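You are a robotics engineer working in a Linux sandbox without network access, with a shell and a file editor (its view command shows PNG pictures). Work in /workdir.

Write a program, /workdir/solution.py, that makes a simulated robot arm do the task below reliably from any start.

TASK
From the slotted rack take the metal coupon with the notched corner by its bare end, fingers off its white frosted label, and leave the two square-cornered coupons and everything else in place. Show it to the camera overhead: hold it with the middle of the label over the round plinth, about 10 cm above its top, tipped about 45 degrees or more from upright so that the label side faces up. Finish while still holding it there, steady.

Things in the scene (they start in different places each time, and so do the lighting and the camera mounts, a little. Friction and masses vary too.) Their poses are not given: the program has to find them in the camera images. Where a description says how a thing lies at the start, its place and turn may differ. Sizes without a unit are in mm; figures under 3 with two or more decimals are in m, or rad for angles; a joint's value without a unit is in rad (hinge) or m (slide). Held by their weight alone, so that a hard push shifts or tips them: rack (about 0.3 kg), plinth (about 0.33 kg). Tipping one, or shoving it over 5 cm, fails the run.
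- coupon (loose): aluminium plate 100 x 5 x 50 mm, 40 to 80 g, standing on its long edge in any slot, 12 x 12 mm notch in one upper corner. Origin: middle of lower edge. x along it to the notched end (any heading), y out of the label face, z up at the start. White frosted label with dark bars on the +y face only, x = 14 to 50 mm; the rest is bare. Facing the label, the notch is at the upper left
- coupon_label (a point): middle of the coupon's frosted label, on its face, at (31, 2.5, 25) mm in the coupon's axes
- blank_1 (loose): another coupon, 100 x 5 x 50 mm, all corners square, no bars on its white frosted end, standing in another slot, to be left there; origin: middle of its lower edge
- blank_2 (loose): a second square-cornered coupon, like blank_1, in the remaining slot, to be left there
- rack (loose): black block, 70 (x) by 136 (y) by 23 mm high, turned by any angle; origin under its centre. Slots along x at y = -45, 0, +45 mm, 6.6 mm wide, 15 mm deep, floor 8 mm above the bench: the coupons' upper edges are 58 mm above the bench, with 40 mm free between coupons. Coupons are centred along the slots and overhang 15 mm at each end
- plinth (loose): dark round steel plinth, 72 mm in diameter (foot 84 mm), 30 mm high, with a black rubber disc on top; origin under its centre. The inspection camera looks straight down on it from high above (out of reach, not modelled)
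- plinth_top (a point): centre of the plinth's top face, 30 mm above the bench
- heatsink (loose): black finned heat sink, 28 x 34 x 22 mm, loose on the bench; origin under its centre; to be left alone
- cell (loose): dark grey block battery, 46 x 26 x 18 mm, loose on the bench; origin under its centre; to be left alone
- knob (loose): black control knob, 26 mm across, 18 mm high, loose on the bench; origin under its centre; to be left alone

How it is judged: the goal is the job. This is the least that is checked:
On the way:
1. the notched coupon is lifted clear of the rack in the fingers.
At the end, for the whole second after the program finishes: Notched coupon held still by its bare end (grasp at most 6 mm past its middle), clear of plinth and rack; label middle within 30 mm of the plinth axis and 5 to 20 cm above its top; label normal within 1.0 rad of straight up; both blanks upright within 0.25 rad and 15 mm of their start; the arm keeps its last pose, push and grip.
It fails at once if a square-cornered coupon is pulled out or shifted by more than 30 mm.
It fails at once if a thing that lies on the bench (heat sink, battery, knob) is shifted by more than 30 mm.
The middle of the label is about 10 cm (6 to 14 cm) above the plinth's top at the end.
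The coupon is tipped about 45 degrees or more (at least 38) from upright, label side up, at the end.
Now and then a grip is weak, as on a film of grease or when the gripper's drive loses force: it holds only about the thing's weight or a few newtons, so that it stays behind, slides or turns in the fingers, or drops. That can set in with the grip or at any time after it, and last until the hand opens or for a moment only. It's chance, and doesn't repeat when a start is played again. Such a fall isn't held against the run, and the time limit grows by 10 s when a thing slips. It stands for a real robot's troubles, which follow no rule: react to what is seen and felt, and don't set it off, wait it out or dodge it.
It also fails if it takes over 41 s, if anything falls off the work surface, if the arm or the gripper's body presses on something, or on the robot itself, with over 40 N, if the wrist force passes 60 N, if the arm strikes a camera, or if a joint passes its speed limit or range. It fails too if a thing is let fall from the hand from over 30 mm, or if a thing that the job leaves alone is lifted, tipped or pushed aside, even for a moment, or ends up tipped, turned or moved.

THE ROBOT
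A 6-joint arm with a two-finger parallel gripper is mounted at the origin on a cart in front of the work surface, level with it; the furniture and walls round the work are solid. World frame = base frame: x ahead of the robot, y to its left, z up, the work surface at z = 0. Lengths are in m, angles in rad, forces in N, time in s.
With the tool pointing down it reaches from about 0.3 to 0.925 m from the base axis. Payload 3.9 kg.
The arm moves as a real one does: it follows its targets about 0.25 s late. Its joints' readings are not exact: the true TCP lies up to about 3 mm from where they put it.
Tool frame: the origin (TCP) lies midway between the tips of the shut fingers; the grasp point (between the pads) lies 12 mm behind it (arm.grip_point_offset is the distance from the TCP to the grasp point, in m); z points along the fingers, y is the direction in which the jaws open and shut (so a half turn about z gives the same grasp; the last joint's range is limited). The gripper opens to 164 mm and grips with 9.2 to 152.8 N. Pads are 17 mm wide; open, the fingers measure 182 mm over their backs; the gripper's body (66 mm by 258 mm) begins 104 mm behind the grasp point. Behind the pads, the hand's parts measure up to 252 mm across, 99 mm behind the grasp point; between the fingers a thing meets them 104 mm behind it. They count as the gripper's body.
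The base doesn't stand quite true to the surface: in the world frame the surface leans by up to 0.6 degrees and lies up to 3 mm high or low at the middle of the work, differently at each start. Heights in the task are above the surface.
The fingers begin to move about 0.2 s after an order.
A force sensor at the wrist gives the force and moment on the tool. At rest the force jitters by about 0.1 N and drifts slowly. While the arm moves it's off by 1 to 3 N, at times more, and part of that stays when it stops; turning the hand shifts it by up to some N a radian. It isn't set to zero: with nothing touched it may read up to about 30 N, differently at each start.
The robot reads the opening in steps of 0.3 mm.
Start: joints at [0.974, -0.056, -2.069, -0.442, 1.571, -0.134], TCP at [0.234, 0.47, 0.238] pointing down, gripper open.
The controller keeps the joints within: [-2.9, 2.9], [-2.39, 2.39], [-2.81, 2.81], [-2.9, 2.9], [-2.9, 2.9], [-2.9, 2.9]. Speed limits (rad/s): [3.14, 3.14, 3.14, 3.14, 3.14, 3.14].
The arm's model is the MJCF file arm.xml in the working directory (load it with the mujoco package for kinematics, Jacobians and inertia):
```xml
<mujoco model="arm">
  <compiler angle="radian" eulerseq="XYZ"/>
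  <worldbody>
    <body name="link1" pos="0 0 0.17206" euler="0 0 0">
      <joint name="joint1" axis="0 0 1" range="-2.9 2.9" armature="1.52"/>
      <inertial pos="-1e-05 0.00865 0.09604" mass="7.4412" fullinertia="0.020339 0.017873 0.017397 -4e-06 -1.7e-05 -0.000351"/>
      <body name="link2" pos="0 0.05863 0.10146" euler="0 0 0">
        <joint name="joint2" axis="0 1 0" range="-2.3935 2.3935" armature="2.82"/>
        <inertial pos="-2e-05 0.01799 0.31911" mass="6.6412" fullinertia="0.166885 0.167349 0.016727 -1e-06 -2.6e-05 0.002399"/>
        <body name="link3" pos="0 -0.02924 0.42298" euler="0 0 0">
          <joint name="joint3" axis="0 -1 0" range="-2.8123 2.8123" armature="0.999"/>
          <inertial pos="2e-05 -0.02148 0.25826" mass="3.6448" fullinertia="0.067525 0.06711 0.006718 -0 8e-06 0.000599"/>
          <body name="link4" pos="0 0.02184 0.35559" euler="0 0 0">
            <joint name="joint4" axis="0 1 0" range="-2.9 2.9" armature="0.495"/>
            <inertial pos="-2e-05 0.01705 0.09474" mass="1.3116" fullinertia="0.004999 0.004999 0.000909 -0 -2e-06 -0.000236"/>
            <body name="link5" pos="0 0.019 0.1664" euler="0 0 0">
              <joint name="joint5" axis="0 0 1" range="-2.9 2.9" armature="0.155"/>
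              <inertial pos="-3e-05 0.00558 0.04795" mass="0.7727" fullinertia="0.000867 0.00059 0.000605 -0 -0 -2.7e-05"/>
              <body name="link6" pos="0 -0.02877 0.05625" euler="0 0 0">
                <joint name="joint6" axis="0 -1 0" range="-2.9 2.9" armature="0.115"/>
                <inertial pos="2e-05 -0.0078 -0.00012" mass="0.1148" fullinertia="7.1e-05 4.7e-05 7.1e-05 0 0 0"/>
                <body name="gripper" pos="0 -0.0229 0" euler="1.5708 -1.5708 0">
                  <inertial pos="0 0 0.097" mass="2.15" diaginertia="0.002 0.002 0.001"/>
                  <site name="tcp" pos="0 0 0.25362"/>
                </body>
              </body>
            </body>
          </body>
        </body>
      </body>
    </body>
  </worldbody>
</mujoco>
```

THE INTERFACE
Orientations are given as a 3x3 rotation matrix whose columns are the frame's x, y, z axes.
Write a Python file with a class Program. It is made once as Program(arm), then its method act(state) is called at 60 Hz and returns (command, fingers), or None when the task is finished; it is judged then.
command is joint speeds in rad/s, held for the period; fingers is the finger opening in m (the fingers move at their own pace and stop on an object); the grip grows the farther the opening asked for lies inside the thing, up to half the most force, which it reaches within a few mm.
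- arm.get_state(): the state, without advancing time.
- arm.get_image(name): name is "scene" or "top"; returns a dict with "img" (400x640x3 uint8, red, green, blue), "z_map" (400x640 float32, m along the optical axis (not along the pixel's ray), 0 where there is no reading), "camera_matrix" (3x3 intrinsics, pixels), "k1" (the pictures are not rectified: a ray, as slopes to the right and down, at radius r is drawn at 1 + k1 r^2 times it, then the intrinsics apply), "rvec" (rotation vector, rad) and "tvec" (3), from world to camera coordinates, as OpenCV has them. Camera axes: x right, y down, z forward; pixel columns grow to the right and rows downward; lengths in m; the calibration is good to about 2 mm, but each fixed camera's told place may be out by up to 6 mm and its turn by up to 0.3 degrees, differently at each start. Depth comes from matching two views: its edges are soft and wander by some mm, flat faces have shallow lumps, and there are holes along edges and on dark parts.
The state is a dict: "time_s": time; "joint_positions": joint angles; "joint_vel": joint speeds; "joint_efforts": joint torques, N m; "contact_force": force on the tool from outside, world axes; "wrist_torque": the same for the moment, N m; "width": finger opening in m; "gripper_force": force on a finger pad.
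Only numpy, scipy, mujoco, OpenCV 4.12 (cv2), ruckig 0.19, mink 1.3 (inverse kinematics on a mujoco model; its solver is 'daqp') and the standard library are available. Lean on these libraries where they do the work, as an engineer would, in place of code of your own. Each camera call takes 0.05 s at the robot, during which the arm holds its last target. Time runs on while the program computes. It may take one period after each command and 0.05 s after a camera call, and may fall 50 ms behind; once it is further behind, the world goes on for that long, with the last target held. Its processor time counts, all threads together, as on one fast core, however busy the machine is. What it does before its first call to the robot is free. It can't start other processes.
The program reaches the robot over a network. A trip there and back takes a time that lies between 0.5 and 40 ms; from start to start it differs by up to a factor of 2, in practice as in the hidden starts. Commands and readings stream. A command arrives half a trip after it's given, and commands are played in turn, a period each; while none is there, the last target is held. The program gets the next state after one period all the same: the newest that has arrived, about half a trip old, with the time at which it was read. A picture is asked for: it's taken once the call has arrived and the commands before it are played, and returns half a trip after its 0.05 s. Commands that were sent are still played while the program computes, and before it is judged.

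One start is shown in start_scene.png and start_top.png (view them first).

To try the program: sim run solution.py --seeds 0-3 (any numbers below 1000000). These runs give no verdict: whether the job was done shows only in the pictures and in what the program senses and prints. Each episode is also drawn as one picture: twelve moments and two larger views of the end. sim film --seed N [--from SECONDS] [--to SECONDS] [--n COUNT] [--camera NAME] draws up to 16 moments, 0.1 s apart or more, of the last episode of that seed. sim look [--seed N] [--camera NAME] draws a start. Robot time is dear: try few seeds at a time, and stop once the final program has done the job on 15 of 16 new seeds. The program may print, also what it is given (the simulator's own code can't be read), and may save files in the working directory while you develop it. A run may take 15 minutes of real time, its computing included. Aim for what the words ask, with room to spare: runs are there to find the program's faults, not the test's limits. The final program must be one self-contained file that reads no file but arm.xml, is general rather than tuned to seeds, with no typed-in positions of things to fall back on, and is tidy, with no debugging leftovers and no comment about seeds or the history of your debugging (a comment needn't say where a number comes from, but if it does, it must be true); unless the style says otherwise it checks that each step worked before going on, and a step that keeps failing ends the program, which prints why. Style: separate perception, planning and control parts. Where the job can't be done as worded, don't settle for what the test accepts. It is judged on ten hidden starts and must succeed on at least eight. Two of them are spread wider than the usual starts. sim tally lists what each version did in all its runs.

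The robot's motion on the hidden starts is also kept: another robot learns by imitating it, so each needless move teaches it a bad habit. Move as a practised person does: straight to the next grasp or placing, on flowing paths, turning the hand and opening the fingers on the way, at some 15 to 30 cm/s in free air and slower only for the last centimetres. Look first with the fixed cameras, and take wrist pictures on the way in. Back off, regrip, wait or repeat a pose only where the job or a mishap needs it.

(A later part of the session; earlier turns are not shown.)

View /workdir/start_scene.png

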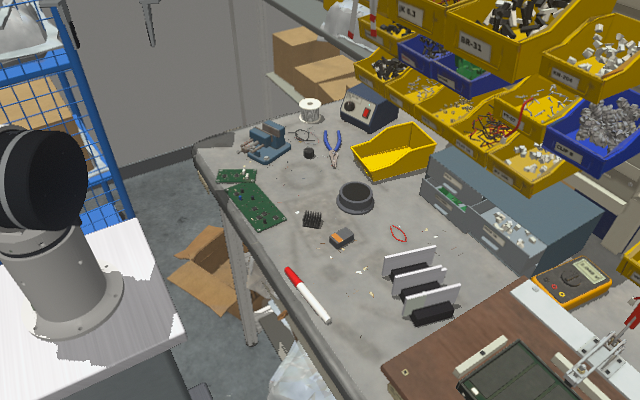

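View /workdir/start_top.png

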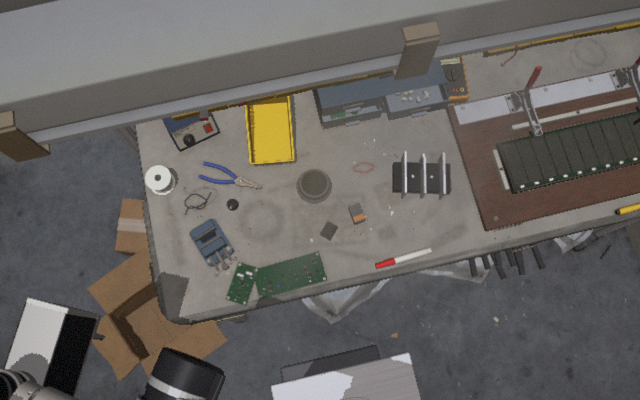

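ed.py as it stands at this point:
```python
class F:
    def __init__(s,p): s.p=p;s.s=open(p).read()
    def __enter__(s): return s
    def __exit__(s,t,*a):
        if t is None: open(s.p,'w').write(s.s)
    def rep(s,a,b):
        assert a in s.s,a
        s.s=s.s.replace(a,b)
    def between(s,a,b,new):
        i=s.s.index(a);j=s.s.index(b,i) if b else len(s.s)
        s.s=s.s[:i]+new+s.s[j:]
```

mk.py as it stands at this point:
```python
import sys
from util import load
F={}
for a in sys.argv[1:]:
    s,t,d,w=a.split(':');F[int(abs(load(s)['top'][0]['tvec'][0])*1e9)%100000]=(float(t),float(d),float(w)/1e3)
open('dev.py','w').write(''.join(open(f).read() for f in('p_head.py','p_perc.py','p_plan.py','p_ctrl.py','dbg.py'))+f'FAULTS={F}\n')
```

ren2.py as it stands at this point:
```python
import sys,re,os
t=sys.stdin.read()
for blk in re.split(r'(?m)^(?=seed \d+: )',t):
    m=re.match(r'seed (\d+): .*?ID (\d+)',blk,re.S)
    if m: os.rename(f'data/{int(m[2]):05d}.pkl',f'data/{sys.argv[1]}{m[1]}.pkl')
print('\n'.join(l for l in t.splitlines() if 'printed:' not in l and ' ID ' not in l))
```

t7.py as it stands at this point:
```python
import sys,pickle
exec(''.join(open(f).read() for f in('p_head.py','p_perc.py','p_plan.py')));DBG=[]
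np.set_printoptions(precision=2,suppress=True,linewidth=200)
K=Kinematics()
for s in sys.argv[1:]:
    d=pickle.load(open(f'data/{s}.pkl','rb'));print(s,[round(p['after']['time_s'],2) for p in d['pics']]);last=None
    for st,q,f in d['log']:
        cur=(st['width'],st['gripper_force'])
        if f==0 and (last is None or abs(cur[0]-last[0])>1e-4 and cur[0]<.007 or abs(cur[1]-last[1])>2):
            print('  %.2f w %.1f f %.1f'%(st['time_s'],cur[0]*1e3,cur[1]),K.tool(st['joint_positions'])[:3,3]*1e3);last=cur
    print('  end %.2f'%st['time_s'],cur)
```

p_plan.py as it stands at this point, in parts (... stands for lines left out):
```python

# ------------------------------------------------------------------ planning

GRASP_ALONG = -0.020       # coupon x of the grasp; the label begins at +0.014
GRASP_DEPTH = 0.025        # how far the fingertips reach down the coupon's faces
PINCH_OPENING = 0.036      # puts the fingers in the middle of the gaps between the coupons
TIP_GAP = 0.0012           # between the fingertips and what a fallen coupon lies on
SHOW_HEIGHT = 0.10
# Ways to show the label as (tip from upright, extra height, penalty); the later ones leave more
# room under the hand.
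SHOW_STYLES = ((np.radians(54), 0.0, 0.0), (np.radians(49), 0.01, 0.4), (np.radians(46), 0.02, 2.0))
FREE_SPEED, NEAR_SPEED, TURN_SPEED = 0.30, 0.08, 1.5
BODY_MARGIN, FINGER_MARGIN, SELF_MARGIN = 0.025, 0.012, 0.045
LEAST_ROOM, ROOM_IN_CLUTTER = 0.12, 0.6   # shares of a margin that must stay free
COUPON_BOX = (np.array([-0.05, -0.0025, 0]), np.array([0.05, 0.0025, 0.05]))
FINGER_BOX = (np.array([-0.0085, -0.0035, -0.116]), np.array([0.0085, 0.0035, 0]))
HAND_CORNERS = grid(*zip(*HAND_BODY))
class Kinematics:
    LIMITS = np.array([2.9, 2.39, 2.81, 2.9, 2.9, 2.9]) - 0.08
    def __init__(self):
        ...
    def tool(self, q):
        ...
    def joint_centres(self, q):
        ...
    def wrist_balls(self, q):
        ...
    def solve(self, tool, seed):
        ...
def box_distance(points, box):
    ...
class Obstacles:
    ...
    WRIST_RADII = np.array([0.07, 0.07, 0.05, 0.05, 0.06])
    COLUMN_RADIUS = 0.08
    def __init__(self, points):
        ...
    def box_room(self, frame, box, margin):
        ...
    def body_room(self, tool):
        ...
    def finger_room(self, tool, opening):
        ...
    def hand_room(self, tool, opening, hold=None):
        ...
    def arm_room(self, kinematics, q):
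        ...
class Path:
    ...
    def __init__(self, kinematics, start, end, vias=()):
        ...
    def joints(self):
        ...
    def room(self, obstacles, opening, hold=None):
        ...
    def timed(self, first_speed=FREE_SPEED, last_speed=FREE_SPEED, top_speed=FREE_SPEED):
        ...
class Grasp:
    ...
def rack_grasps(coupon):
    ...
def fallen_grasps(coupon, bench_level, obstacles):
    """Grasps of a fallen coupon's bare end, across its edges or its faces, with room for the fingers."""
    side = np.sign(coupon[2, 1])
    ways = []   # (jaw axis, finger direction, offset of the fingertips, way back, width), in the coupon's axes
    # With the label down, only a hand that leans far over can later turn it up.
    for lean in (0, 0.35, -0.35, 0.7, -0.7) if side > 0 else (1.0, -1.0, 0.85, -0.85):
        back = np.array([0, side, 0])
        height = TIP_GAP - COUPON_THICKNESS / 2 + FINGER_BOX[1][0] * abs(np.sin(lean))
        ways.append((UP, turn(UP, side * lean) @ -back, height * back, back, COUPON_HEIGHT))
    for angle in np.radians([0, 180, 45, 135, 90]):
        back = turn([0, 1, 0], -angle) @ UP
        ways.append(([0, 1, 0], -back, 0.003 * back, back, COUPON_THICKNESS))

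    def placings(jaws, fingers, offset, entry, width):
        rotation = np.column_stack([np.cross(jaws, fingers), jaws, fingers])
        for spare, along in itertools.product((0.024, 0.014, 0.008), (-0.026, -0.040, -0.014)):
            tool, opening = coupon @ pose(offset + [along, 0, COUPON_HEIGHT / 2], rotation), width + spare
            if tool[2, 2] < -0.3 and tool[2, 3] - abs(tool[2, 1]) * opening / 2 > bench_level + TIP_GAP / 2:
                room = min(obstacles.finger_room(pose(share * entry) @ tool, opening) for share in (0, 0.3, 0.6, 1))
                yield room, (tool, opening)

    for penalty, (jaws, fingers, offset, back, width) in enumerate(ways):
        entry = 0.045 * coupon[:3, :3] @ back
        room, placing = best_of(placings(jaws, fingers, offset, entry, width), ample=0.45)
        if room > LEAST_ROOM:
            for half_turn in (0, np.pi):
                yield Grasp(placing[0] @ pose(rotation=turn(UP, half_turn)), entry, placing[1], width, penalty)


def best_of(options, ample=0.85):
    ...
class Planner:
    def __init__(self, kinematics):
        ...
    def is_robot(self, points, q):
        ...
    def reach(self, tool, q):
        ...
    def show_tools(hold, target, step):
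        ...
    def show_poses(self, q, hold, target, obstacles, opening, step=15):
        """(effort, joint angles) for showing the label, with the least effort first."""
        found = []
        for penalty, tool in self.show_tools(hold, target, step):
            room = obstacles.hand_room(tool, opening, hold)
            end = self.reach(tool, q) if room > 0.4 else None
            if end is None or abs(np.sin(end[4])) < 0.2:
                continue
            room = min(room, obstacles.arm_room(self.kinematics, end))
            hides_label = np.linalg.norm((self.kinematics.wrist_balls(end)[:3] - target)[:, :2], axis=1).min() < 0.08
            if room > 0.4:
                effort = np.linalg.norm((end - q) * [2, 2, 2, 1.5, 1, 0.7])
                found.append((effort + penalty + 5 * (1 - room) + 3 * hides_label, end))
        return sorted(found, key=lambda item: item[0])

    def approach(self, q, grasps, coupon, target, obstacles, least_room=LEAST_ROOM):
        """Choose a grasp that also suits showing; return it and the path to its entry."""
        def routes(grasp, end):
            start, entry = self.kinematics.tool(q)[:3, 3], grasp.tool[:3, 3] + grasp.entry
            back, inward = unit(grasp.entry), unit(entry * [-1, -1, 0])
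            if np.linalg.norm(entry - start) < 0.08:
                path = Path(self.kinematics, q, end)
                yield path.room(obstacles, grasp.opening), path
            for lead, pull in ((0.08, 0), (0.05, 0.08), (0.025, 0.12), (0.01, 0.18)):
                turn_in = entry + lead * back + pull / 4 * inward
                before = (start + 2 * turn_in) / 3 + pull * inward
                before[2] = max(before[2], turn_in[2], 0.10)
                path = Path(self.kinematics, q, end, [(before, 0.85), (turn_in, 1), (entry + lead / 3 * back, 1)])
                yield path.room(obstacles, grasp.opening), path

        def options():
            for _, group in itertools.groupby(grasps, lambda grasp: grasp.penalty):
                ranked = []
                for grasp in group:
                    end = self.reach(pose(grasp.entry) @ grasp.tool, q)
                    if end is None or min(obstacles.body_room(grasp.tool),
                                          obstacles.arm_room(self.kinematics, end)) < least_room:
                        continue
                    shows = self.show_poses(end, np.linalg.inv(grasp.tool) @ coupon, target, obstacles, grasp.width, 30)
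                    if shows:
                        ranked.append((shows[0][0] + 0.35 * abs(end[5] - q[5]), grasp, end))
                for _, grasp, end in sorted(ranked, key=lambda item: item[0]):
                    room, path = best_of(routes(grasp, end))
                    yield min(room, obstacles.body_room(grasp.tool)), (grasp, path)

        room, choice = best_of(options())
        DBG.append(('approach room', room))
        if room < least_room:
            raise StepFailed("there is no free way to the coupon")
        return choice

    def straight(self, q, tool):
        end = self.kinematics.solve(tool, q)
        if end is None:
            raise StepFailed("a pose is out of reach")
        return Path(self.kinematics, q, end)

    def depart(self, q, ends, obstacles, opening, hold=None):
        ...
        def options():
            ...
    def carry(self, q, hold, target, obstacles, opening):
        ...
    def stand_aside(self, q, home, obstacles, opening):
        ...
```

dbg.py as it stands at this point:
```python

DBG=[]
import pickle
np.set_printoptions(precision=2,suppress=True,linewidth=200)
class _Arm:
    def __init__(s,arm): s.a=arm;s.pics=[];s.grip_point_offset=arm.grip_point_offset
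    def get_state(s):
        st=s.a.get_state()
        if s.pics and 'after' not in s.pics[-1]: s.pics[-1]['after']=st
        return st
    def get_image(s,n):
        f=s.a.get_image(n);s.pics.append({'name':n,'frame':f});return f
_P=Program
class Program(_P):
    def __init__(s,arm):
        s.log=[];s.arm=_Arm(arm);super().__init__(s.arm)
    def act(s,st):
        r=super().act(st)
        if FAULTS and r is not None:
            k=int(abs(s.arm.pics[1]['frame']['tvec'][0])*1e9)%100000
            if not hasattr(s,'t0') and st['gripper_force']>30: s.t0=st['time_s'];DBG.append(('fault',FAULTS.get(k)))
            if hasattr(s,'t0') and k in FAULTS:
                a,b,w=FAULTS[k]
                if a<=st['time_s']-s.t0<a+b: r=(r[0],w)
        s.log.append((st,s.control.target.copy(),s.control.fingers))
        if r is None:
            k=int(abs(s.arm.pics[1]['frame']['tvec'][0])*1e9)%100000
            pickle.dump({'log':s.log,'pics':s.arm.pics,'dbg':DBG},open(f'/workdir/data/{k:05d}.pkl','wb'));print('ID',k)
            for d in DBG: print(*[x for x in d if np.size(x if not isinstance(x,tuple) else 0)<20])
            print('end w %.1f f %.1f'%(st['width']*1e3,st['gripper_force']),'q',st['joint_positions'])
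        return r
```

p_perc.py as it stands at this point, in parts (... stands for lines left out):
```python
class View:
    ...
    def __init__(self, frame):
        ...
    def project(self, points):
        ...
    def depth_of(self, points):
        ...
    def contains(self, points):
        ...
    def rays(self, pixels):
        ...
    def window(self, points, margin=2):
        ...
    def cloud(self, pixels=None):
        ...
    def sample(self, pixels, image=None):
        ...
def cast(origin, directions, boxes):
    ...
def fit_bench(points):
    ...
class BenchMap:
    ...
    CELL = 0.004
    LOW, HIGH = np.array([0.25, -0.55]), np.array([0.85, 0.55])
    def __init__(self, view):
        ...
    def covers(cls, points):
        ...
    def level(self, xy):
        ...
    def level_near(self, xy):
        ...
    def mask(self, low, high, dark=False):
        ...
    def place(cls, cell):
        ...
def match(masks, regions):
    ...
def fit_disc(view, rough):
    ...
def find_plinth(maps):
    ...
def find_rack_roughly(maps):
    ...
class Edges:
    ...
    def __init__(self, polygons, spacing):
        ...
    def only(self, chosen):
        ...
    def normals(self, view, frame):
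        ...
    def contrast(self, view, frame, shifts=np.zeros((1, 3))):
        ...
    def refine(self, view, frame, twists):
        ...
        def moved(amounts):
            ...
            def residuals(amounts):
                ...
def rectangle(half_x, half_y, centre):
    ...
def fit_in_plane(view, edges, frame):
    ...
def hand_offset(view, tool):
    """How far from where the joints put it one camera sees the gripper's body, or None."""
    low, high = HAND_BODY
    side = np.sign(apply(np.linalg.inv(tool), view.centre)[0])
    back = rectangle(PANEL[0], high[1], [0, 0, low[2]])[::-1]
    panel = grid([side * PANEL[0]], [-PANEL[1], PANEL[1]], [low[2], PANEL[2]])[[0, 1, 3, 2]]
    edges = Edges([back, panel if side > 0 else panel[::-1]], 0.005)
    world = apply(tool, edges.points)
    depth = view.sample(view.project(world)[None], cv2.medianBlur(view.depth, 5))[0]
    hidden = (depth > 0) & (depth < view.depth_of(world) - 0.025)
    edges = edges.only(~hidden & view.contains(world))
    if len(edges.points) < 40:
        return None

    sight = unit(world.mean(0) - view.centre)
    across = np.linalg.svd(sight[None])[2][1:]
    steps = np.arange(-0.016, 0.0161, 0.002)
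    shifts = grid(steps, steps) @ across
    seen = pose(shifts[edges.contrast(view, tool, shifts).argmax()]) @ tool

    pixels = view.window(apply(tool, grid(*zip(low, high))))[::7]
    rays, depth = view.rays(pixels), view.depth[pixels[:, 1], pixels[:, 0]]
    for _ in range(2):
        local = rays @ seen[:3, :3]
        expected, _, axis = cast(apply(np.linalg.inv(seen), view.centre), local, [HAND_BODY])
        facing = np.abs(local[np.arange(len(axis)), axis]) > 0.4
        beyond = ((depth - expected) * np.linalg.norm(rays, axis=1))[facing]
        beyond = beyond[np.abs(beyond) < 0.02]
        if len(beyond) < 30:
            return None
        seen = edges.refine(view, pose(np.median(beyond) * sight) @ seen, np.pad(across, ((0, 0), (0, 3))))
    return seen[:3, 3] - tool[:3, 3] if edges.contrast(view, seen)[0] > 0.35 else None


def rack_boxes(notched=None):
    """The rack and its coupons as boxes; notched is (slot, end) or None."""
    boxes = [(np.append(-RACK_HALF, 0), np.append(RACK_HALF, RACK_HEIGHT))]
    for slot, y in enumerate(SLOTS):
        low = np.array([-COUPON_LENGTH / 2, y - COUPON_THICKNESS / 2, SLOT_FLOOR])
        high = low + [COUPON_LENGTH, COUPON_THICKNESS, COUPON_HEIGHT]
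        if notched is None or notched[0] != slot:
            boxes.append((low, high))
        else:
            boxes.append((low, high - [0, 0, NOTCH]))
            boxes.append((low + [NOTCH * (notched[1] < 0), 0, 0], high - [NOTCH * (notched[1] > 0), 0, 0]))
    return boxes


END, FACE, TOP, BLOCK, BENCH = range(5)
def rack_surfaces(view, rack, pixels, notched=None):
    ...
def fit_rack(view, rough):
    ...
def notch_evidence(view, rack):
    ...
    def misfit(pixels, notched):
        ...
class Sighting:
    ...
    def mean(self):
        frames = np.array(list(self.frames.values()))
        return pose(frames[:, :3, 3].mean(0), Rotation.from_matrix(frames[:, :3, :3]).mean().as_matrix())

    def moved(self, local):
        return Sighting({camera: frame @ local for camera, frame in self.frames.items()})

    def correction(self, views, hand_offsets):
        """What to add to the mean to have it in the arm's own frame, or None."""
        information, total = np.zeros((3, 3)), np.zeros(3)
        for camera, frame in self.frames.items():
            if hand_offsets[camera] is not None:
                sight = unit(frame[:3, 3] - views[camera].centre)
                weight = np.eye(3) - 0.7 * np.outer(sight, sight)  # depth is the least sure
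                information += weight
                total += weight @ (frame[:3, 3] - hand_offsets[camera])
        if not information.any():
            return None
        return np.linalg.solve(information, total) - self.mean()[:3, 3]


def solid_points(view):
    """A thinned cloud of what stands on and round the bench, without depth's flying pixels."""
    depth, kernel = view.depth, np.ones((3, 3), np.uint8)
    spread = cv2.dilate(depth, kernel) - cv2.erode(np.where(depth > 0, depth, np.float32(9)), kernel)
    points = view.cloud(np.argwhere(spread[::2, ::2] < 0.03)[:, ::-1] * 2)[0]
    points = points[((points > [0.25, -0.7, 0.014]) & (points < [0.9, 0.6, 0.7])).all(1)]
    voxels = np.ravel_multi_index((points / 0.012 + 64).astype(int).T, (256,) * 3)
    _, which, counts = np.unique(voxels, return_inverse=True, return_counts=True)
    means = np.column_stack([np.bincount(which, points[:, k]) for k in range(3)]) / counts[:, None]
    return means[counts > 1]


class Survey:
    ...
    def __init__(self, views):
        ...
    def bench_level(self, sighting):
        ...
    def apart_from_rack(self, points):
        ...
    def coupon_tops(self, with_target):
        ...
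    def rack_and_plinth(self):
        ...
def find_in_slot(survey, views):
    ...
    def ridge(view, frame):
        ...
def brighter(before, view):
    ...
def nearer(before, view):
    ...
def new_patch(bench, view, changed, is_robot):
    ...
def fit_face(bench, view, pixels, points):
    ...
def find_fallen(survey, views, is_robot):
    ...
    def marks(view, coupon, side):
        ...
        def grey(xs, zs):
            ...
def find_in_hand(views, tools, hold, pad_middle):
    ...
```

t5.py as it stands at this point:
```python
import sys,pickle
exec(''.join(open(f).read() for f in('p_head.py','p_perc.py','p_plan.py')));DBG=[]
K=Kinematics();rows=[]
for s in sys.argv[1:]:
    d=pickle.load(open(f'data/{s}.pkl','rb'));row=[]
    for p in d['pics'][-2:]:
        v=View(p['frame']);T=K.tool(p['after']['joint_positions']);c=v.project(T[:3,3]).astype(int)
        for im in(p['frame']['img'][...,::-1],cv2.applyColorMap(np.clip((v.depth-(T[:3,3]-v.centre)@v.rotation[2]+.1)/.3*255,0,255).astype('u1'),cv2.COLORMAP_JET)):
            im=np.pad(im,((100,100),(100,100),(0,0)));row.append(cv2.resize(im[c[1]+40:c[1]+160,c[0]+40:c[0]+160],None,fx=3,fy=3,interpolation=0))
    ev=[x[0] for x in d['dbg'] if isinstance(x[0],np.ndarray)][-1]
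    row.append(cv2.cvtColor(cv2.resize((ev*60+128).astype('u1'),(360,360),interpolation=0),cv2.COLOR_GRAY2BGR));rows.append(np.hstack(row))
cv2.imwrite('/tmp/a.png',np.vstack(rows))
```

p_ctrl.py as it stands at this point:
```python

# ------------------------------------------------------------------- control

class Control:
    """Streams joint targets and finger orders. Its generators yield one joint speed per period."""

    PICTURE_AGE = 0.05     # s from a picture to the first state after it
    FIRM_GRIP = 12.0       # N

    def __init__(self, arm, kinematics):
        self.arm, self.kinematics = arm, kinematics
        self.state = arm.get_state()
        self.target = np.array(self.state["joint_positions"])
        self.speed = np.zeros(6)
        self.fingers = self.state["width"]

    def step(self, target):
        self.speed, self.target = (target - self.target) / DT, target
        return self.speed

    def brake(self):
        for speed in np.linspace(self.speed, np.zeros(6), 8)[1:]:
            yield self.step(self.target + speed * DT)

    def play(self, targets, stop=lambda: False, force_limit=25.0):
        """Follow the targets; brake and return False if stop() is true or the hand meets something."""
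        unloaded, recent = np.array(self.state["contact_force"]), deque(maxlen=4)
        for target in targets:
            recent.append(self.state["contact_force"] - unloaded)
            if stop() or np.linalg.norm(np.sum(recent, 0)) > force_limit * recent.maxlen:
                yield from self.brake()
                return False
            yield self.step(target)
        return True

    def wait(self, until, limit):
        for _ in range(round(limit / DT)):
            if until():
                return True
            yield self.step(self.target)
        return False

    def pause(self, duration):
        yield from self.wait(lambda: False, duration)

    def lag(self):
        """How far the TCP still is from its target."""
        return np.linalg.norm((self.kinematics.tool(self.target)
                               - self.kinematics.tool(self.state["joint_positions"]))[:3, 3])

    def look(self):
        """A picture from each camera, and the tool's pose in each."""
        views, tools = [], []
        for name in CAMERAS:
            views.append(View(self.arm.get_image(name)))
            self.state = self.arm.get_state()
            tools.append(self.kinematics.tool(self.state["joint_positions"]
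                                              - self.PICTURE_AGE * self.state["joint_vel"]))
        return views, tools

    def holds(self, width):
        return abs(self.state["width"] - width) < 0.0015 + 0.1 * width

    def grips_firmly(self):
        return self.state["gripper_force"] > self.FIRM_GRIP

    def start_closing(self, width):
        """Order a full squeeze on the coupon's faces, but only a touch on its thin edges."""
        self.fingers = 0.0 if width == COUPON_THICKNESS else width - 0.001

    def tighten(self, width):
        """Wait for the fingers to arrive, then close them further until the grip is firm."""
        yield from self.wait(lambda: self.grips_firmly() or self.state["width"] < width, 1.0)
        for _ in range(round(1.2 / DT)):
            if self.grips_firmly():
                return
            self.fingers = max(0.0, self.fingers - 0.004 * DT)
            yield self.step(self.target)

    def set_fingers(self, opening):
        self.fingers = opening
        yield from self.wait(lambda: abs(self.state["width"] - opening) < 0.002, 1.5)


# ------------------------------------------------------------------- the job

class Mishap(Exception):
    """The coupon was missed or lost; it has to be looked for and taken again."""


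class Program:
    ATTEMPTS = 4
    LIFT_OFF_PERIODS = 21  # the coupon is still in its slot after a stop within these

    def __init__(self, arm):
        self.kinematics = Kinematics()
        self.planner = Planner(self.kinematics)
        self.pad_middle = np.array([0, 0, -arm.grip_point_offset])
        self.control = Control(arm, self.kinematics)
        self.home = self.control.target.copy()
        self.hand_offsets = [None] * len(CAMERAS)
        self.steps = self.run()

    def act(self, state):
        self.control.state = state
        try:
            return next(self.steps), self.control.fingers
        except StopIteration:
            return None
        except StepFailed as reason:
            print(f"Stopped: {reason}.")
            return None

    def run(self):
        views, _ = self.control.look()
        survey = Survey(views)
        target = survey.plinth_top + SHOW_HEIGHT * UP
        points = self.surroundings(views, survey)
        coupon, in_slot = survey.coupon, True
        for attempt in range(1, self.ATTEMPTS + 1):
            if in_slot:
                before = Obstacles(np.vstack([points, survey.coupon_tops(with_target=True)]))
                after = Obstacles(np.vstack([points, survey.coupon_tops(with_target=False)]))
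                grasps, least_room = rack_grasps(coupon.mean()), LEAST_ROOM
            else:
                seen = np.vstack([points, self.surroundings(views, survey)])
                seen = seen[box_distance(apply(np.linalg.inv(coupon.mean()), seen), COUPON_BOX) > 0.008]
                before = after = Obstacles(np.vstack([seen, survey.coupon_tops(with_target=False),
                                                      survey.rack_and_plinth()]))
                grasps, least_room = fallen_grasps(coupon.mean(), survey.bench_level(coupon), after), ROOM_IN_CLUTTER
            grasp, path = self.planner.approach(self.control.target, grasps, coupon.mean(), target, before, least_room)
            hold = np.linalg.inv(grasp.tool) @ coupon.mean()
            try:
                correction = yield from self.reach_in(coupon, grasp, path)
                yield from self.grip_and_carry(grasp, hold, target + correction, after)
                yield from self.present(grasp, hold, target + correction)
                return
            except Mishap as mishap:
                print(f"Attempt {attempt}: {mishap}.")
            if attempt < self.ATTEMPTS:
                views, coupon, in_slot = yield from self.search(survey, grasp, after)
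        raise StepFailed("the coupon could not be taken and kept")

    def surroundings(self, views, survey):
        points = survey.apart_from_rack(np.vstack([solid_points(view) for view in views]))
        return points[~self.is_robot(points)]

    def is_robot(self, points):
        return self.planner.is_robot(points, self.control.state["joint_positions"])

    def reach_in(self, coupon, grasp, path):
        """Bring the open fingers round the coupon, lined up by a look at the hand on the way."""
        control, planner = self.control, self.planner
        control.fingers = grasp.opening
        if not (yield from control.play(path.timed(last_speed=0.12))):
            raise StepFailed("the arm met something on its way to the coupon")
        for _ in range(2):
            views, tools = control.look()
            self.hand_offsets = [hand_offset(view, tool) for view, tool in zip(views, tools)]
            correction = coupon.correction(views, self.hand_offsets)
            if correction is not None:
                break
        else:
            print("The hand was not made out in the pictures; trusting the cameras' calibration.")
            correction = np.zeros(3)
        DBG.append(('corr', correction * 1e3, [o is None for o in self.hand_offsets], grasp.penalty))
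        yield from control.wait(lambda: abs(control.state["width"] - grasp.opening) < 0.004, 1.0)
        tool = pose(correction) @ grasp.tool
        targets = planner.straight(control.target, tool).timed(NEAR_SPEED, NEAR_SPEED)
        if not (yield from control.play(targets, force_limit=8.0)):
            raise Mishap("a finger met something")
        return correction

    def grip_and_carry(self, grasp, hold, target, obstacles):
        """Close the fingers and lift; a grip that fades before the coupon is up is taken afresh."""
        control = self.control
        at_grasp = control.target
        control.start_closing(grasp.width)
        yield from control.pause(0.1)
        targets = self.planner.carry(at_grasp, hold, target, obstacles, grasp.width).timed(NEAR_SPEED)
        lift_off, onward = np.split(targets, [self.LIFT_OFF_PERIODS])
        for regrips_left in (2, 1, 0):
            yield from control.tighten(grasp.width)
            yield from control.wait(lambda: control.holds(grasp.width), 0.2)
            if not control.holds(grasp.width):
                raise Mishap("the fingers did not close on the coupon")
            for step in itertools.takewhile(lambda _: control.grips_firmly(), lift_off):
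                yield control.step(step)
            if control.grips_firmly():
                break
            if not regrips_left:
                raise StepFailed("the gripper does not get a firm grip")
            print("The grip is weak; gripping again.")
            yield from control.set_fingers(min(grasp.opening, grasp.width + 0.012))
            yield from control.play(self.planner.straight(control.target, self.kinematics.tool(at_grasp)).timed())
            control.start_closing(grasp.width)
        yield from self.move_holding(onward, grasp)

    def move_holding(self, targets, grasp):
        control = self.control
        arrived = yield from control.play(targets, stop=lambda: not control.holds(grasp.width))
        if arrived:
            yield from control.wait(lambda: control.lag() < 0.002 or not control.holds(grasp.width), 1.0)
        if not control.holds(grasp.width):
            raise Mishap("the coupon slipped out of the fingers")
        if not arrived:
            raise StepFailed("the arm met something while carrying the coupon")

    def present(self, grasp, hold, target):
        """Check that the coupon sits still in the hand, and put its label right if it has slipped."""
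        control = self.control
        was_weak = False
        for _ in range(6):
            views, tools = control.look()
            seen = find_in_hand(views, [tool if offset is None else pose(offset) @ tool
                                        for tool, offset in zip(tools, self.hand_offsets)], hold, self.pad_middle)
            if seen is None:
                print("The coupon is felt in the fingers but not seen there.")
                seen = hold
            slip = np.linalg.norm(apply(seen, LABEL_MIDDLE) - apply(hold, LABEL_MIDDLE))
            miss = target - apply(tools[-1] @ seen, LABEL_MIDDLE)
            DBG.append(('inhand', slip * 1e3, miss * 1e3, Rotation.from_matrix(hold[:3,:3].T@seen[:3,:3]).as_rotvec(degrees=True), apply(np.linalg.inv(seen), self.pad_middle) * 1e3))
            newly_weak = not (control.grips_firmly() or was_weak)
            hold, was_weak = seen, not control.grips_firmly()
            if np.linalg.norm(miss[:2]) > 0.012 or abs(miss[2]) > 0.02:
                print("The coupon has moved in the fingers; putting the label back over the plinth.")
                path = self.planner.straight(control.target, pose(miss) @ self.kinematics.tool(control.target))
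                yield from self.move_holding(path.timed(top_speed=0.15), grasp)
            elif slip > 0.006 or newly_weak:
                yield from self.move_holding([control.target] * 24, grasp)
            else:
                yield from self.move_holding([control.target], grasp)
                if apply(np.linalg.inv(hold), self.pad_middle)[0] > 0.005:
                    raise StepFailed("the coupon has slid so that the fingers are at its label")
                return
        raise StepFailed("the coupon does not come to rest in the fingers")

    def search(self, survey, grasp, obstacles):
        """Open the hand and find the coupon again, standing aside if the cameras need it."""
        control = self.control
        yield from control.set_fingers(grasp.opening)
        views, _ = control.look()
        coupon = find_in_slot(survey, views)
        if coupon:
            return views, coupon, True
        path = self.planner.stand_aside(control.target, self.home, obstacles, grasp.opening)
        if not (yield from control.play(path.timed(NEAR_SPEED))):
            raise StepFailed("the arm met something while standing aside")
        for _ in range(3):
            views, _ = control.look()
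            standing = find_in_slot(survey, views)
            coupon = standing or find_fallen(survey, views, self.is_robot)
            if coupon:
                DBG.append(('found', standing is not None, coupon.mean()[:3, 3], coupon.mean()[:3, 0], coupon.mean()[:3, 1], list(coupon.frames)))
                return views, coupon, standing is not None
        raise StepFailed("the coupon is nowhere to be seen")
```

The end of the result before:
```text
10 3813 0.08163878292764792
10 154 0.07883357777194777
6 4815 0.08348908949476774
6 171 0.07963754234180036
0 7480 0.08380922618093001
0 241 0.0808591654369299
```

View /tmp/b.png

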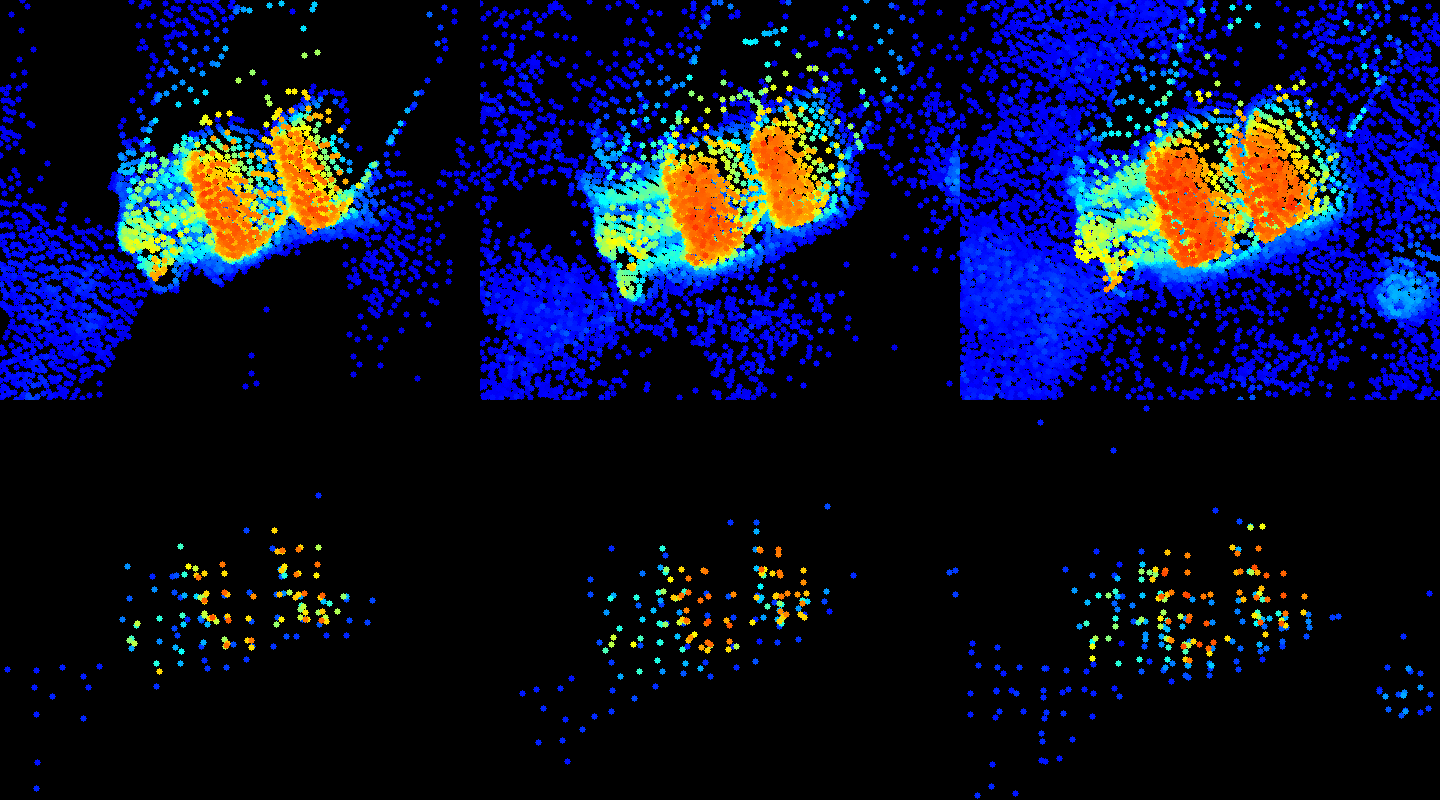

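```bash
cd /workdir; python - <<'E'
from ed import F
with F('p_plan.py') as f:
    f.rep("TIP_GAP = 0.0012 ","TIP_GAP = 0.0018 ")
    f.rep("    side = np.sign(coupon[2, 1])\n","")
    f.between("    # With the label down, only","        height = TIP_GAP","""    # Across the edges only with the label up: the hand cannot turn far enough to bring it up otherwise.
    for lean in (0, 0.35, -0.35) if coupon[2, 1] > 0.5 else ():
        back = np.array([0, 1, 0])
""")
    f.rep("turn(UP, side * lean)","turn(UP, lean)")
    f.rep('''if room < least_room:
            raise StepFailed("there is no free way to the coupon")''','''if room < least_room:
            lie = ", which lies label down" if coupon[2, 1] < -0.5 else ""
            raise StepFailed(f"there is no room for a grasp from which to show the coupon{lie}")''')
    f.rep("if end is None or abs(np.sin(end[4])) < 0.2:","if end is None:")
    f.rep('''((np.radians(54), 0.0, 0.0), (np.radians(49), 0.01, 0.4), (np.radians(46), 0.02, 2.0))''','''((np.radians(54), 0.0, 0.0), (np.radians(49), 0.01, 0.4))''')
    f.rep("the later ones leave more\n# room","the second leaves more\n# room")
E
cp dbg.py dbg0.py; python - <<'E'
from ed import F
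with F('dbg.py') as f:
    f.rep("        if FAULTS and r","""        if r is not None and st['time_s']>12:
            z=s.kinematics.tool(st['joint_positions'])[2,3]
            if z<.012 and len(s.log)%5==0: print('%.2f z %.2f cmd %.2f w %.1f %.1f g %.0f'%(st['time_s'],z*1e3,s.kinematics.tool(s.control.target)[2,3]*1e3,st['width']*1e3,r[1]*1e3,st['gripper_force']),st['contact_force'])
        if FAULTS and r""")
E
python mk.py 8:2.0:0.5:9 0:1.5:0.5:9; cp dbg0.py dbg.py; sim run dev.py --seeds 0,8 | python ren2.py h | grep -v -e patch -e fit -e notch; OMP_NUM_THREADS=1 python t12.py | tail -1
```

```text
seed 0: ran (11.94 s, 0.65 s of it while the program computed)
  peaks (forces smoothed over 0.04 s; joint_speed as a share of its limit): {'wrist_N': 3.34, 'joint_speed': 0.32}
    Attempt 1: the coupon slipped out of the fingers.
    Stopped: there is no room for a grasp from which to show the coupon, which lies label down.
    approach room 1.0
    corr [-1.41  3.95 -2.49] [False, False] 0
    depart room 1.0
    fault (1.5, 0.5, 0.009)
    depart room 1.0
    marks [-0.37  0.6  -0.35  0.02]
    found False [0.56 0.08 0.02] [-0.39 -0.91 -0.13] [ 0.    0.14 -0.99] [0, 1]
    approach room -inf
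    end w 35.9 f 0.0 q [ 0.78 -0.07 -2.08 -0.45  1.53 -0.15]
seed 8: ran (15.5 s, 0.86 s of it while the program computed)
  peaks (forces smoothed over 0.04 s; joint_speed as a share of its limit): {'wrist_N': 5.84, 'joint_speed': 0.3}
    The grip is weak; gripping again.
    Attempt 1: the coupon slipped out of the fingers.
    Stopped: there is no free way on from the grasp.
    approach room 1.0
    corr [-2.36  2.94  0.29] [False, False] 0
    depart room 1.0
    fault (2.0, 0.5, 0.009)
    depart room 1.0
    marks [ 1.42  0.02 -0.38  0.02]
    found False [ 0.37 -0.08  0.  ] [-0.57  0.82  0.  ] [-0. -0.  1.] [0, 1]
    approach room 1.0
    corr [11.81  9.55 11.76] [False, False] 1
    depart room -inf
    end w 74.0 f 0.0 q [-0.46  0.25 -2.37 -0.75  1.74  0.48]
seed 0 drawn, picture: /workdir/pics/film_77_0.png
seed 8 drawn, picture: /workdir/pics/film_77_8.png
2 run
11 (array([0, 1, 2, 3, 5, 6]), array([237,  22,  21,   5,   3,   1]))
```

```bash
cd /workdir; python t7.py h8 | head -24; cat > t14.py <<'E'
import sys,pickle,glob
src=''.join(open(f).read() for f in('p_head.py','p_perc.py','p_plan.py'))
src=src.replace("    return seen[:3, 3] - tool[:3, 3] if","    LAST[:]=[edges,seen,edges.contrast(view, seen)[0],len(edges.points),len(beyond)]\n    return seen[:3, 3] - tool[:3, 3] if")
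exec(src);DBG=[];LAST=[]
np.set_printoptions(precision=1,suppress=True,linewidth=200)
K=Kinematics();T=[]
for p in sorted(glob.glob('data/[rfgh][0-9]*.pkl')):
    d=pickle.load(open(p,'rb'));pics=d['pics'];L=d['log']
    for i in range(2,len(pics),2):
        t=pics[i]['after']['time_s'];T0=K.tool(pics[i]['after']['joint_positions'])
        later=[x for x in L if t+.3<x[0]['time_s']<t+1.4]
        if T0[2,3]>.1 or not later or K.tool(later[-1][1])[2,3]>T0[2,3]-.008: continue
        out=[]
        for k in(0,1):
            st=pics[i+k]['after'];v=View(pics[i+k]['frame']);tool=K.tool(st['joint_positions']-.05*st['joint_vel']);LAST[:]=[None,None,0,0,0]
            o=hand_offset(v,tool);out+=[None if o is None else o*1e3,'c%.2f n%d d%d |'%tuple(LAST[2:])]
            if 'h8' in p and i>2 and LAST[0] is not None:
                im=cv2.resize(pics[i+k]['frame']['img'][...,::-1],None,fx=1.5,fy=1.5)
                for x in v.project(apply(LAST[1],LAST[0].points)): cv2.circle(im,tuple(int(a) for a in (x+.5)*1.5),1,(0,0,255))
                T.append(im)
        print(p[5:-4],i,*out)
cv2.imwrite('/tmp/a.png',np.hstack(T))
E
python t14.py
```

View /tmp/a.png

```text
h8 [0.06, 0.12, 3.81, 3.88, 8.34, 8.4, 10.63, 10.7, 12.97, 13.03]
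  4.83 w 35.9 f 0.0 [ 448.67 -166.33   39.29]
  5.29 w 5.3 f 0.0 [ 448.66 -165.45   33.61]
  5.31 w 4.5 f 76.6 [ 448.67 -165.46   33.6 ]
  5.49 w 4.8 f 57.2 [ 448.78 -165.5    33.59]
  5.51 w 4.8 f 32.3 [ 448.76 -165.48   33.58]
  5.53 w 4.8 f 18.2 [ 448.76 -165.48   33.57]
  6.19 w 16.9 f 0.0 [ 448.6  -165.4    36.04]
  6.53 w 5.6 f 0.2 [ 449.02 -165.63   33.96]
  6.54 w 4.5 f 76.8 [ 449.01 -165.62   33.92]
  7.54 w 5.3 f 0.0 [ 449.25 -164.61  104.22]
  7.56 w 6.2 f 0.0 [ 449.46 -164.04  107.41]
  end 14.02 (0.073953, 0.0)
f0 2 [-0.6 -5.3  3.1] c0.96 n223 d2293 | [ 3.2 -2.8  2.2] c0.64 n109 d244 |
f0 8 [ 2.9 -3.8  4. ] c0.92 n223 d921 | [ 6.4 -1.4  2.1] c0.90 n223 d335 |
f1 2 [ 3.  -2.6 -3.1] c0.92 n159 d1183 | [-3.2  3.3 -4.6] c0.95 n204 d439 |
f11 2 [-4.5 -3.6 -0.4] c0.95 n202 d1804 | [-5.1 -2.6 -2.3] c0.82 n126 d390 |
f2 2 [-2.3  1.6 -2.1] c0.97 n232 d2159 | [ 3.8 -1.6  4.2] c0.83 n101 d189 |
f3 2 [-0.1  0.  -1.8] c0.96 n209 d2420 | [ 2.4 -7.5 -2.9] c0.82 n138 d272 |
f4 2 [-4.5 -2.2  1.9] c0.98 n199 d2133 | [-6.  -1.8 -4.7] c0.88 n123 d315 |
f5 2 [ 0.8 -2.4  0.3] c0.90 n231 d687 | [  1.9  -2.8 -10. ] c0.95 n160 d301 |
f5 8 [ 1.7 -3.2  0.8] c0.80 n128 d583 | [ 1.  -2.8 -7.6] c0.84 n153 d794 |
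f5 14 [ 1.7 -3.3  0.9] c0.79 n142 d584 | [ 1.1 -2.7 -7.8] c0.81 n160 d814 |
f5 20 [ 1.8 -3.6  0.9] c0.80 n146 d586 | [ 1.1 -2.8 -7.9] c0.82 n153 d782 |
f6 2 [3.4 1.3 1.5] c0.95 n174 d761 | [ 1.1 -2.8  3.8] c0.92 n174 d402 |
f7 2 [-0.5 -2.1 -1.8] c0.83 n255 d1680 | [ 2.6 -1.4 -1.1] c0.88 n103 d147 |
f8 2 [ 4.4 -0.8 -0.6] c0.74 n174 d910 | [ 0.7 -4.6 -0.6] c0.92 n176 d431 |
f9 2 [-4.2 -1.3  2.5] c0.86 n244 d2022 | [ 6.9 -0.8 -3.1] c0.83 n142 d273 |
f9 8 [-3.4 -0.7  3. ] c0.96 n221 d1885 | [ 8.4 -1.4 -4.3] c0.52 n123 d110 |
f9 14 [-3.2 -0.7  2.9] c0.96 n226 d1858 | [ 8.5 -0.6 -4.2] c0.46 n118 d138 |
g11 2 [-4.4 -3.6 -0.4] c0.95 n205 d1794 | [-5.2 -2.5 -2.1] c0.77 n128 d381 |
g5 2 [ 0.9 -2.3  0.2] c0.91 n226 d682 | [ 1.6 -2.9 -9.5] c0.96 n138 d305 |
g9 2 [-4.1 -1.3  2.5] c0.86 n244 d2073 | [ 6.9 -0.8 -2.9] c0.85 n145 d276 |
g9 8 [-3.7 -0.5  0.8] c0.40 n125 d596 | [ 7.4 -0.6 -4.1] c0.88 n182 d698 |
h0 2 [-0.6 -5.3  3.1] c0.96 n221 d2286 | [ 3.3 -2.7  2.1] c0.75 n110 d240 |
h8 2 [ 4.3 -0.8 -0.8] c0.72 n170 d910 | [ 0.8 -4.7 -0.7] c0.92 n161 d430 |
h8 8 [-27.6 -19.1  -9.6] c0.53 n132 d434 | [ 0.4 -4.6  0.4] c0.87 n176 d682 |
h9 2 [-4.1 -1.3  2.5] c0.86 n244 d2073 | [ 6.9 -0.8 -2.9] c0.85 n145 d276 |
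h9 8 [-3.  -0.8  2.9] c0.95 n228 d1903 | [ 8.1 -0.9 -3.8] c0.73 n120 d116 |
r0 2 [-0.7 -5.3  3.1] c0.96 n217 d2285 | [ 3.2 -2.7  2.5] c0.72 n104 d238 |
r10 2 [ 1.4 -0.4  2.8] c0.91 n231 d1362 | [ 1.9 -2.4 -4.9] c0.90 n86 d260 |
r12 2 [-0.4 -4.5 -1.9] c0.97 n236 d1367 | None c0.00 n0 d0 |
r13 2 [-2.1 -1.4  1.2] c0.88 n231 d1376 | [ 3.4 -1.3  1.3] c0.92 n162 d416 |
r14 2 [-2.1  1.4  1.6] c0.85 n185 d1367 | [ 0.1  4.4 -0. ] c0.81 n194 d414 |
r14 6 [-1.9  1.5  1.8] c0.85 n173 d1380 | [ 0.1  4.4 -0.1] c0.84 n191 d418 |
r15 2 [-1.9 -6.2  0.1] c0.97 n210 d2224 | [ 2.4 -1.1 -6.1] c0.85 n119 d234 |
r16 2 [ 3.9  0.3 -3.4] c0.92 n241 d1670 | [-3.  -4.7  4.5] c0.91 n176 d383 |
r17 2 [ 3.   2.1 -0.9] c0.82 n218 d1088 | [-4.4 -0.4 -3.9] c0.92 n182 d401 |
r5 2 [ 0.7 -2.5  0.4] c0.92 n228 d686 | [  1.8  -2.8 -10.1] c0.96 n157 d299 |
r9 2 [-4.2 -1.2  2.4] c0.87 n229 d2013 | [ 6.8 -1.  -3.2] c0.78 n132 d282 |
```

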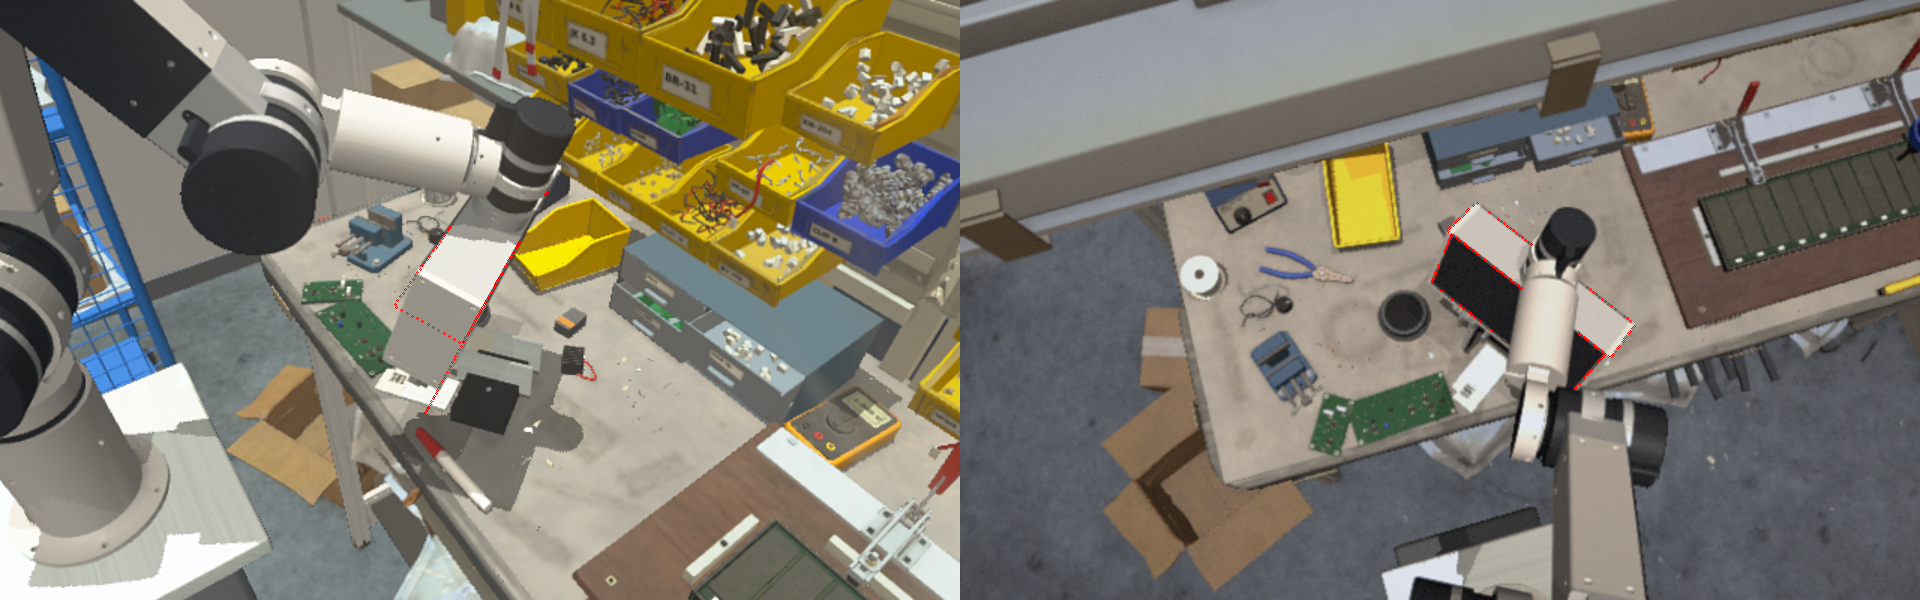

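```bash
cd /workdir; python - <<'E'
from ed import F
with F('p_perc.py') as f:
    f.rep('''"""How far from where the joints put it one camera sees the gripper's body, or None."""''','''"""How far from where the joints put it one camera sees the gripper's body, and the fit (0 if unseen)."""''')
    f.between("    side = np.sign(apply(np.linalg.inv(tool), view.centre)[0])","    world = apply(tool, edges.points)","""    camera = apply(np.linalg.inv(tool), view.centre)
    side = np.sign(camera[0])
    outlines = [rectangle(PANEL[0], high[1], [0, 0, low[2]])[::-1]]
    if abs(camera[0]) - PANEL[0] > 0.05 * np.linalg.norm(camera):   # not edge-on
        panel = grid([side * PANEL[0]], [-PANEL[1], PANEL[1]], [low[2], PANEL[2]])[[0, 1, 3, 2]]
        outlines.append(panel if side > 0 else panel[::-1])
    edges = Edges(outlines, 0.005)
""")
    f.rep('''    if len(edges.points) < 40:
        return None
''','''    crosswise = np.abs(edges.along[:, 1]) < 0.5
    if min(crosswise.sum(), (~crosswise).sum()) < 10:
        return np.zeros(3), 0.0
''')
    f.rep('''    seen = pose(shifts[edges.contrast(view, tool, shifts).argmax()]) @ tool
''','''    groups = edges.only(crosswise), edges.only(~crosswise)
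    seen = pose(shifts[sum(group.contrast(view, tool, shifts) for group in groups).argmax()]) @ tool
''')
    f.rep('''        if len(beyond) < 30:
            return None
''','''        if len(beyond) < 30:
            return np.zeros(3), 0.0
''')
    f.between("    return seen[:3, 3] - tool[:3, 3] if","\n\ndef rack_boxes","""    offset = seen[:3, 3] - tool[:3, 3]
    fit = min(group.contrast(view, seen)[0] for group in groups)
    return offset, (fit if np.linalg.norm(offset) < 0.018 else 0.0)
""")
    f.between("    def correction(self","\n\ndef solid_points",'''    def line_up(self, views, tools):
        """From a look at the hand: what to add to the mean to have it in the arm's own frame, and
        the hand's offset in each camera that can be trusted."""
        found = {camera: hand_offset(views[camera], tools[camera]) for camera in self.frames}
        places = {camera: self.frames[camera][:3, 3] - offset for camera, (offset, fit) in found.items() if fit > 0.2}
        if not places:
            return np.zeros(3), {}
        best = places[max(places, key=lambda camera: found[camera][1])]
        places = {camera: place for camera, place in places.items() if np.linalg.norm(place - best) < 0.005}
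        information, total = np.zeros((3, 3)), np.zeros(3)
        for camera, place in places.items():
            sight = unit(place - views[camera].centre)
            weight = np.eye(3) - 0.7 * np.outer(sight, sight)   # depth is the least sure
            information += weight
            total += weight @ place
        offsets = {camera: found[camera][0] for camera in places}
        return np.linalg.solve(information, total) - self.mean()[:3, 3], offsets
''')
with F('p_ctrl.py') as f:
    f.rep("[None] * len(CAMERAS)","{}")
    f.between("            views, tools = control.look()\n            self.hand_offsets","        DBG.append(('corr'","""            correction, self.hand_offsets = coupon.line_up(*control.look())
            if self.hand_offsets:
                break
        else:
            print("The hand was not made out in the pictures; trusting the cameras' calibration.")
""")
    f.rep("[o is None for o in self.hand_offsets]","list(self.hand_offsets)")
    f.between("            seen = find_in_hand(","            if seen is None","""            as_seen = [pose(self.hand_offsets.get(camera, 0)) @ tool for camera, tool in enumerate(tools)]
            seen = find_in_hand(views, as_seen, hold, self.pad_middle)
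""")
with F('t14.py') as f:
    f.between("src=src.replace","exec(src)","")
    f.between("            o=hand_offset","        print(p[5","            o,c=hand_offset(v,tool);out+=[o*1e3,'c%.2f |'%c]\n")
    f.rep("cv2.imwrite('/tmp/a.png',np.hstack(T))","")
E
python t14.py; cat > t15.py <<'E'
import sys,pickle
exec(''.join(open(f).read() for f in('p_head.py','p_perc.py','p_plan.py')));DBG=[]
np.set_printoptions(precision=2,suppress=True,linewidth=200)
K=Kinematics();P=Planner(K);d=pickle.load(open('data/h8.pkl','rb'));pics=d['pics'];S=Survey([View(p['frame']) for p in pics[:2]])
V=[View(p['frame']) for p in pics[6:8]];q=pics[7]['after']['joint_positions'];c=find_fallen(S,V,lambda p:P.is_robot(p,q));cp=c.mean()
pts=S.apart_from_rack(np.vstack([solid_points(v) for v in V]));pts=pts[~P.is_robot(pts,q)];pts=pts[box_distance(apply(np.linalg.inv(cp),pts),COUPON_BOX)>.008]
O=Obstacles(np.vstack([pts,S.coupon_tops(False),S.rack_and_plinth()]));tg=S.plinth_top+.1*UP
g,p=P.approach(q,fallen_grasps(cp,S.bench_level(c),O),cp,tg,O,.6);e=K.solve(g.tool,p.end)
P.carry(e,np.linalg.inv(g.tool)@cp,tg,O,.05);print(g.penalty,DBG[-2:])
E
python t15.py
```

```text
f0 2 [-0.6 -5.3  3.1] c0.95 | [ 3.2 -2.8  2.2] c0.38 |
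f0 8 [ 2.9 -3.8  4. ] c0.91 | [ 6.4 -1.4  2.1] c0.89 |
f1 2 [ 3.  -2.6 -3.1] c0.78 | [-3.2  3.3 -4.6] c0.93 |
f11 2 [-4.5 -3.6 -0.4] c0.95 | [-5.1 -2.6 -2.3] c0.81 |
f2 2 [-2.3  1.6 -2.1] c0.97 | [ 3.8 -1.6  4.2] c0.80 |
f3 2 [-0.1  0.  -1.8] c0.95 | [ 2.4 -7.5 -2.9] c0.79 |
f4 2 [-4.5 -2.2  1.9] c0.98 | [-6.  -1.8 -4.7] c0.81 |
f5 2 [ 0.8 -2.4  0.3] c0.89 | [  1.9  -2.8 -10. ] c0.95 |
f5 8 [ 1.7 -3.2  0.8] c0.74 | [ 1.  -2.8 -7.5] c0.80 |
f5 14 [ 1.7 -3.3  0.9] c0.64 | [ 1.1 -2.7 -7.8] c0.78 |
f5 20 [ 1.8 -3.6  0.9] c0.71 | [ 1.1 -2.8 -7.9] c0.80 |
f6 2 [3.4 1.3 1.5] c0.92 | [ 1.1 -2.8  3.8] c0.83 |
f7 2 [-0.5 -2.1 -1.8] c0.81 | [ 2.6 -1.4 -1.1] c0.69 |
f8 2 [ 4.4 -0.8 -0.6] c0.71 | [ 0.7 -4.6 -0.6] c0.92 |
f9 2 [-4.2 -1.3  2.5] c0.83 | [ 6.9 -0.8 -3.1] c0.68 |
f9 8 [-3.4 -0.7  3. ] c0.93 | [ 8.4 -1.5 -4.3] c0.60 |
f9 14 [-3.2 -0.7  2.9] c0.94 | [ 8.2 -1.1 -4.2] c0.80 |
g11 2 [-4.4 -3.6 -0.4] c0.95 | [-5.2 -2.5 -2.1] c0.76 |
g5 2 [ 0.9 -2.3  0.2] c0.91 | [ 1.6 -2.9 -9.5] c0.94 |
g9 2 [-4.1 -1.3  2.5] c0.83 | [ 6.9 -0.8 -2.9] c0.74 |
g9 8 [-3.7 -0.3  1. ] c0.24 | [ 7.4 -0.6 -4.1] c0.85 |
h0 2 [-0.6 -5.3  3.1] c0.96 | [ 3.3 -2.7  2.1] c0.56 |
h8 2 [ 4.3 -0.7 -0.8] c0.69 | [ 0.8 -4.7 -0.7] c0.92 |
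h8 8 [ 4.2 -1.3 -1. ] c0.26 | [ 0.4 -4.6  0.4] c0.84 |
h9 2 [-4.1 -1.3  2.5] c0.83 | [ 6.9 -0.8 -2.9] c0.74 |
h9 8 [-3.  -0.8  2.9] c0.91 | [ 8.2 -1.3 -3.9] c0.67 |
r0 2 [-0.7 -5.3  3.1] c0.96 | [ 3.2 -2.7  2.5] c0.48 |
r10 2 [ 1.4 -0.4  2.8] c0.88 | [ 1.9 -2.4 -4.9] c0.89 |
r12 2 [-0.4 -4.5 -1.9] c0.96 | [0. 0. 0.] c0.00 |
r13 2 [-2.1 -1.4  1.2] c0.86 | [ 3.4 -1.3  1.3] c0.89 |
r14 2 [-2.1  1.4  1.6] c0.77 | [ 0.1  4.4 -0. ] c0.73 |
r14 6 [-1.9  1.5  1.8] c0.76 | [ 0.1  4.4 -0.1] c0.79 |
r15 2 [-1.9 -6.2  0.1] c0.96 | [ 2.4 -1.1 -6.1] c0.83 |
r16 2 [ 3.9  0.3 -3.4] c0.90 | [-3.  -4.7  4.5] c0.90 |
r17 2 [ 3.   2.1 -0.9] c0.81 | [-4.4 -0.4 -3.9] c0.92 |
r5 2 [ 0.7 -2.5  0.4] c0.92 | [  1.8  -2.8 -10.1] c0.95 |
r9 2 [-4.2 -1.2  2.4] c0.84 | [ 6.8 -1.  -3.2] c0.59 |
1 [('approach room', np.float64(1.0)), ('depart room', np.float64(0.13000356502415208))]
```

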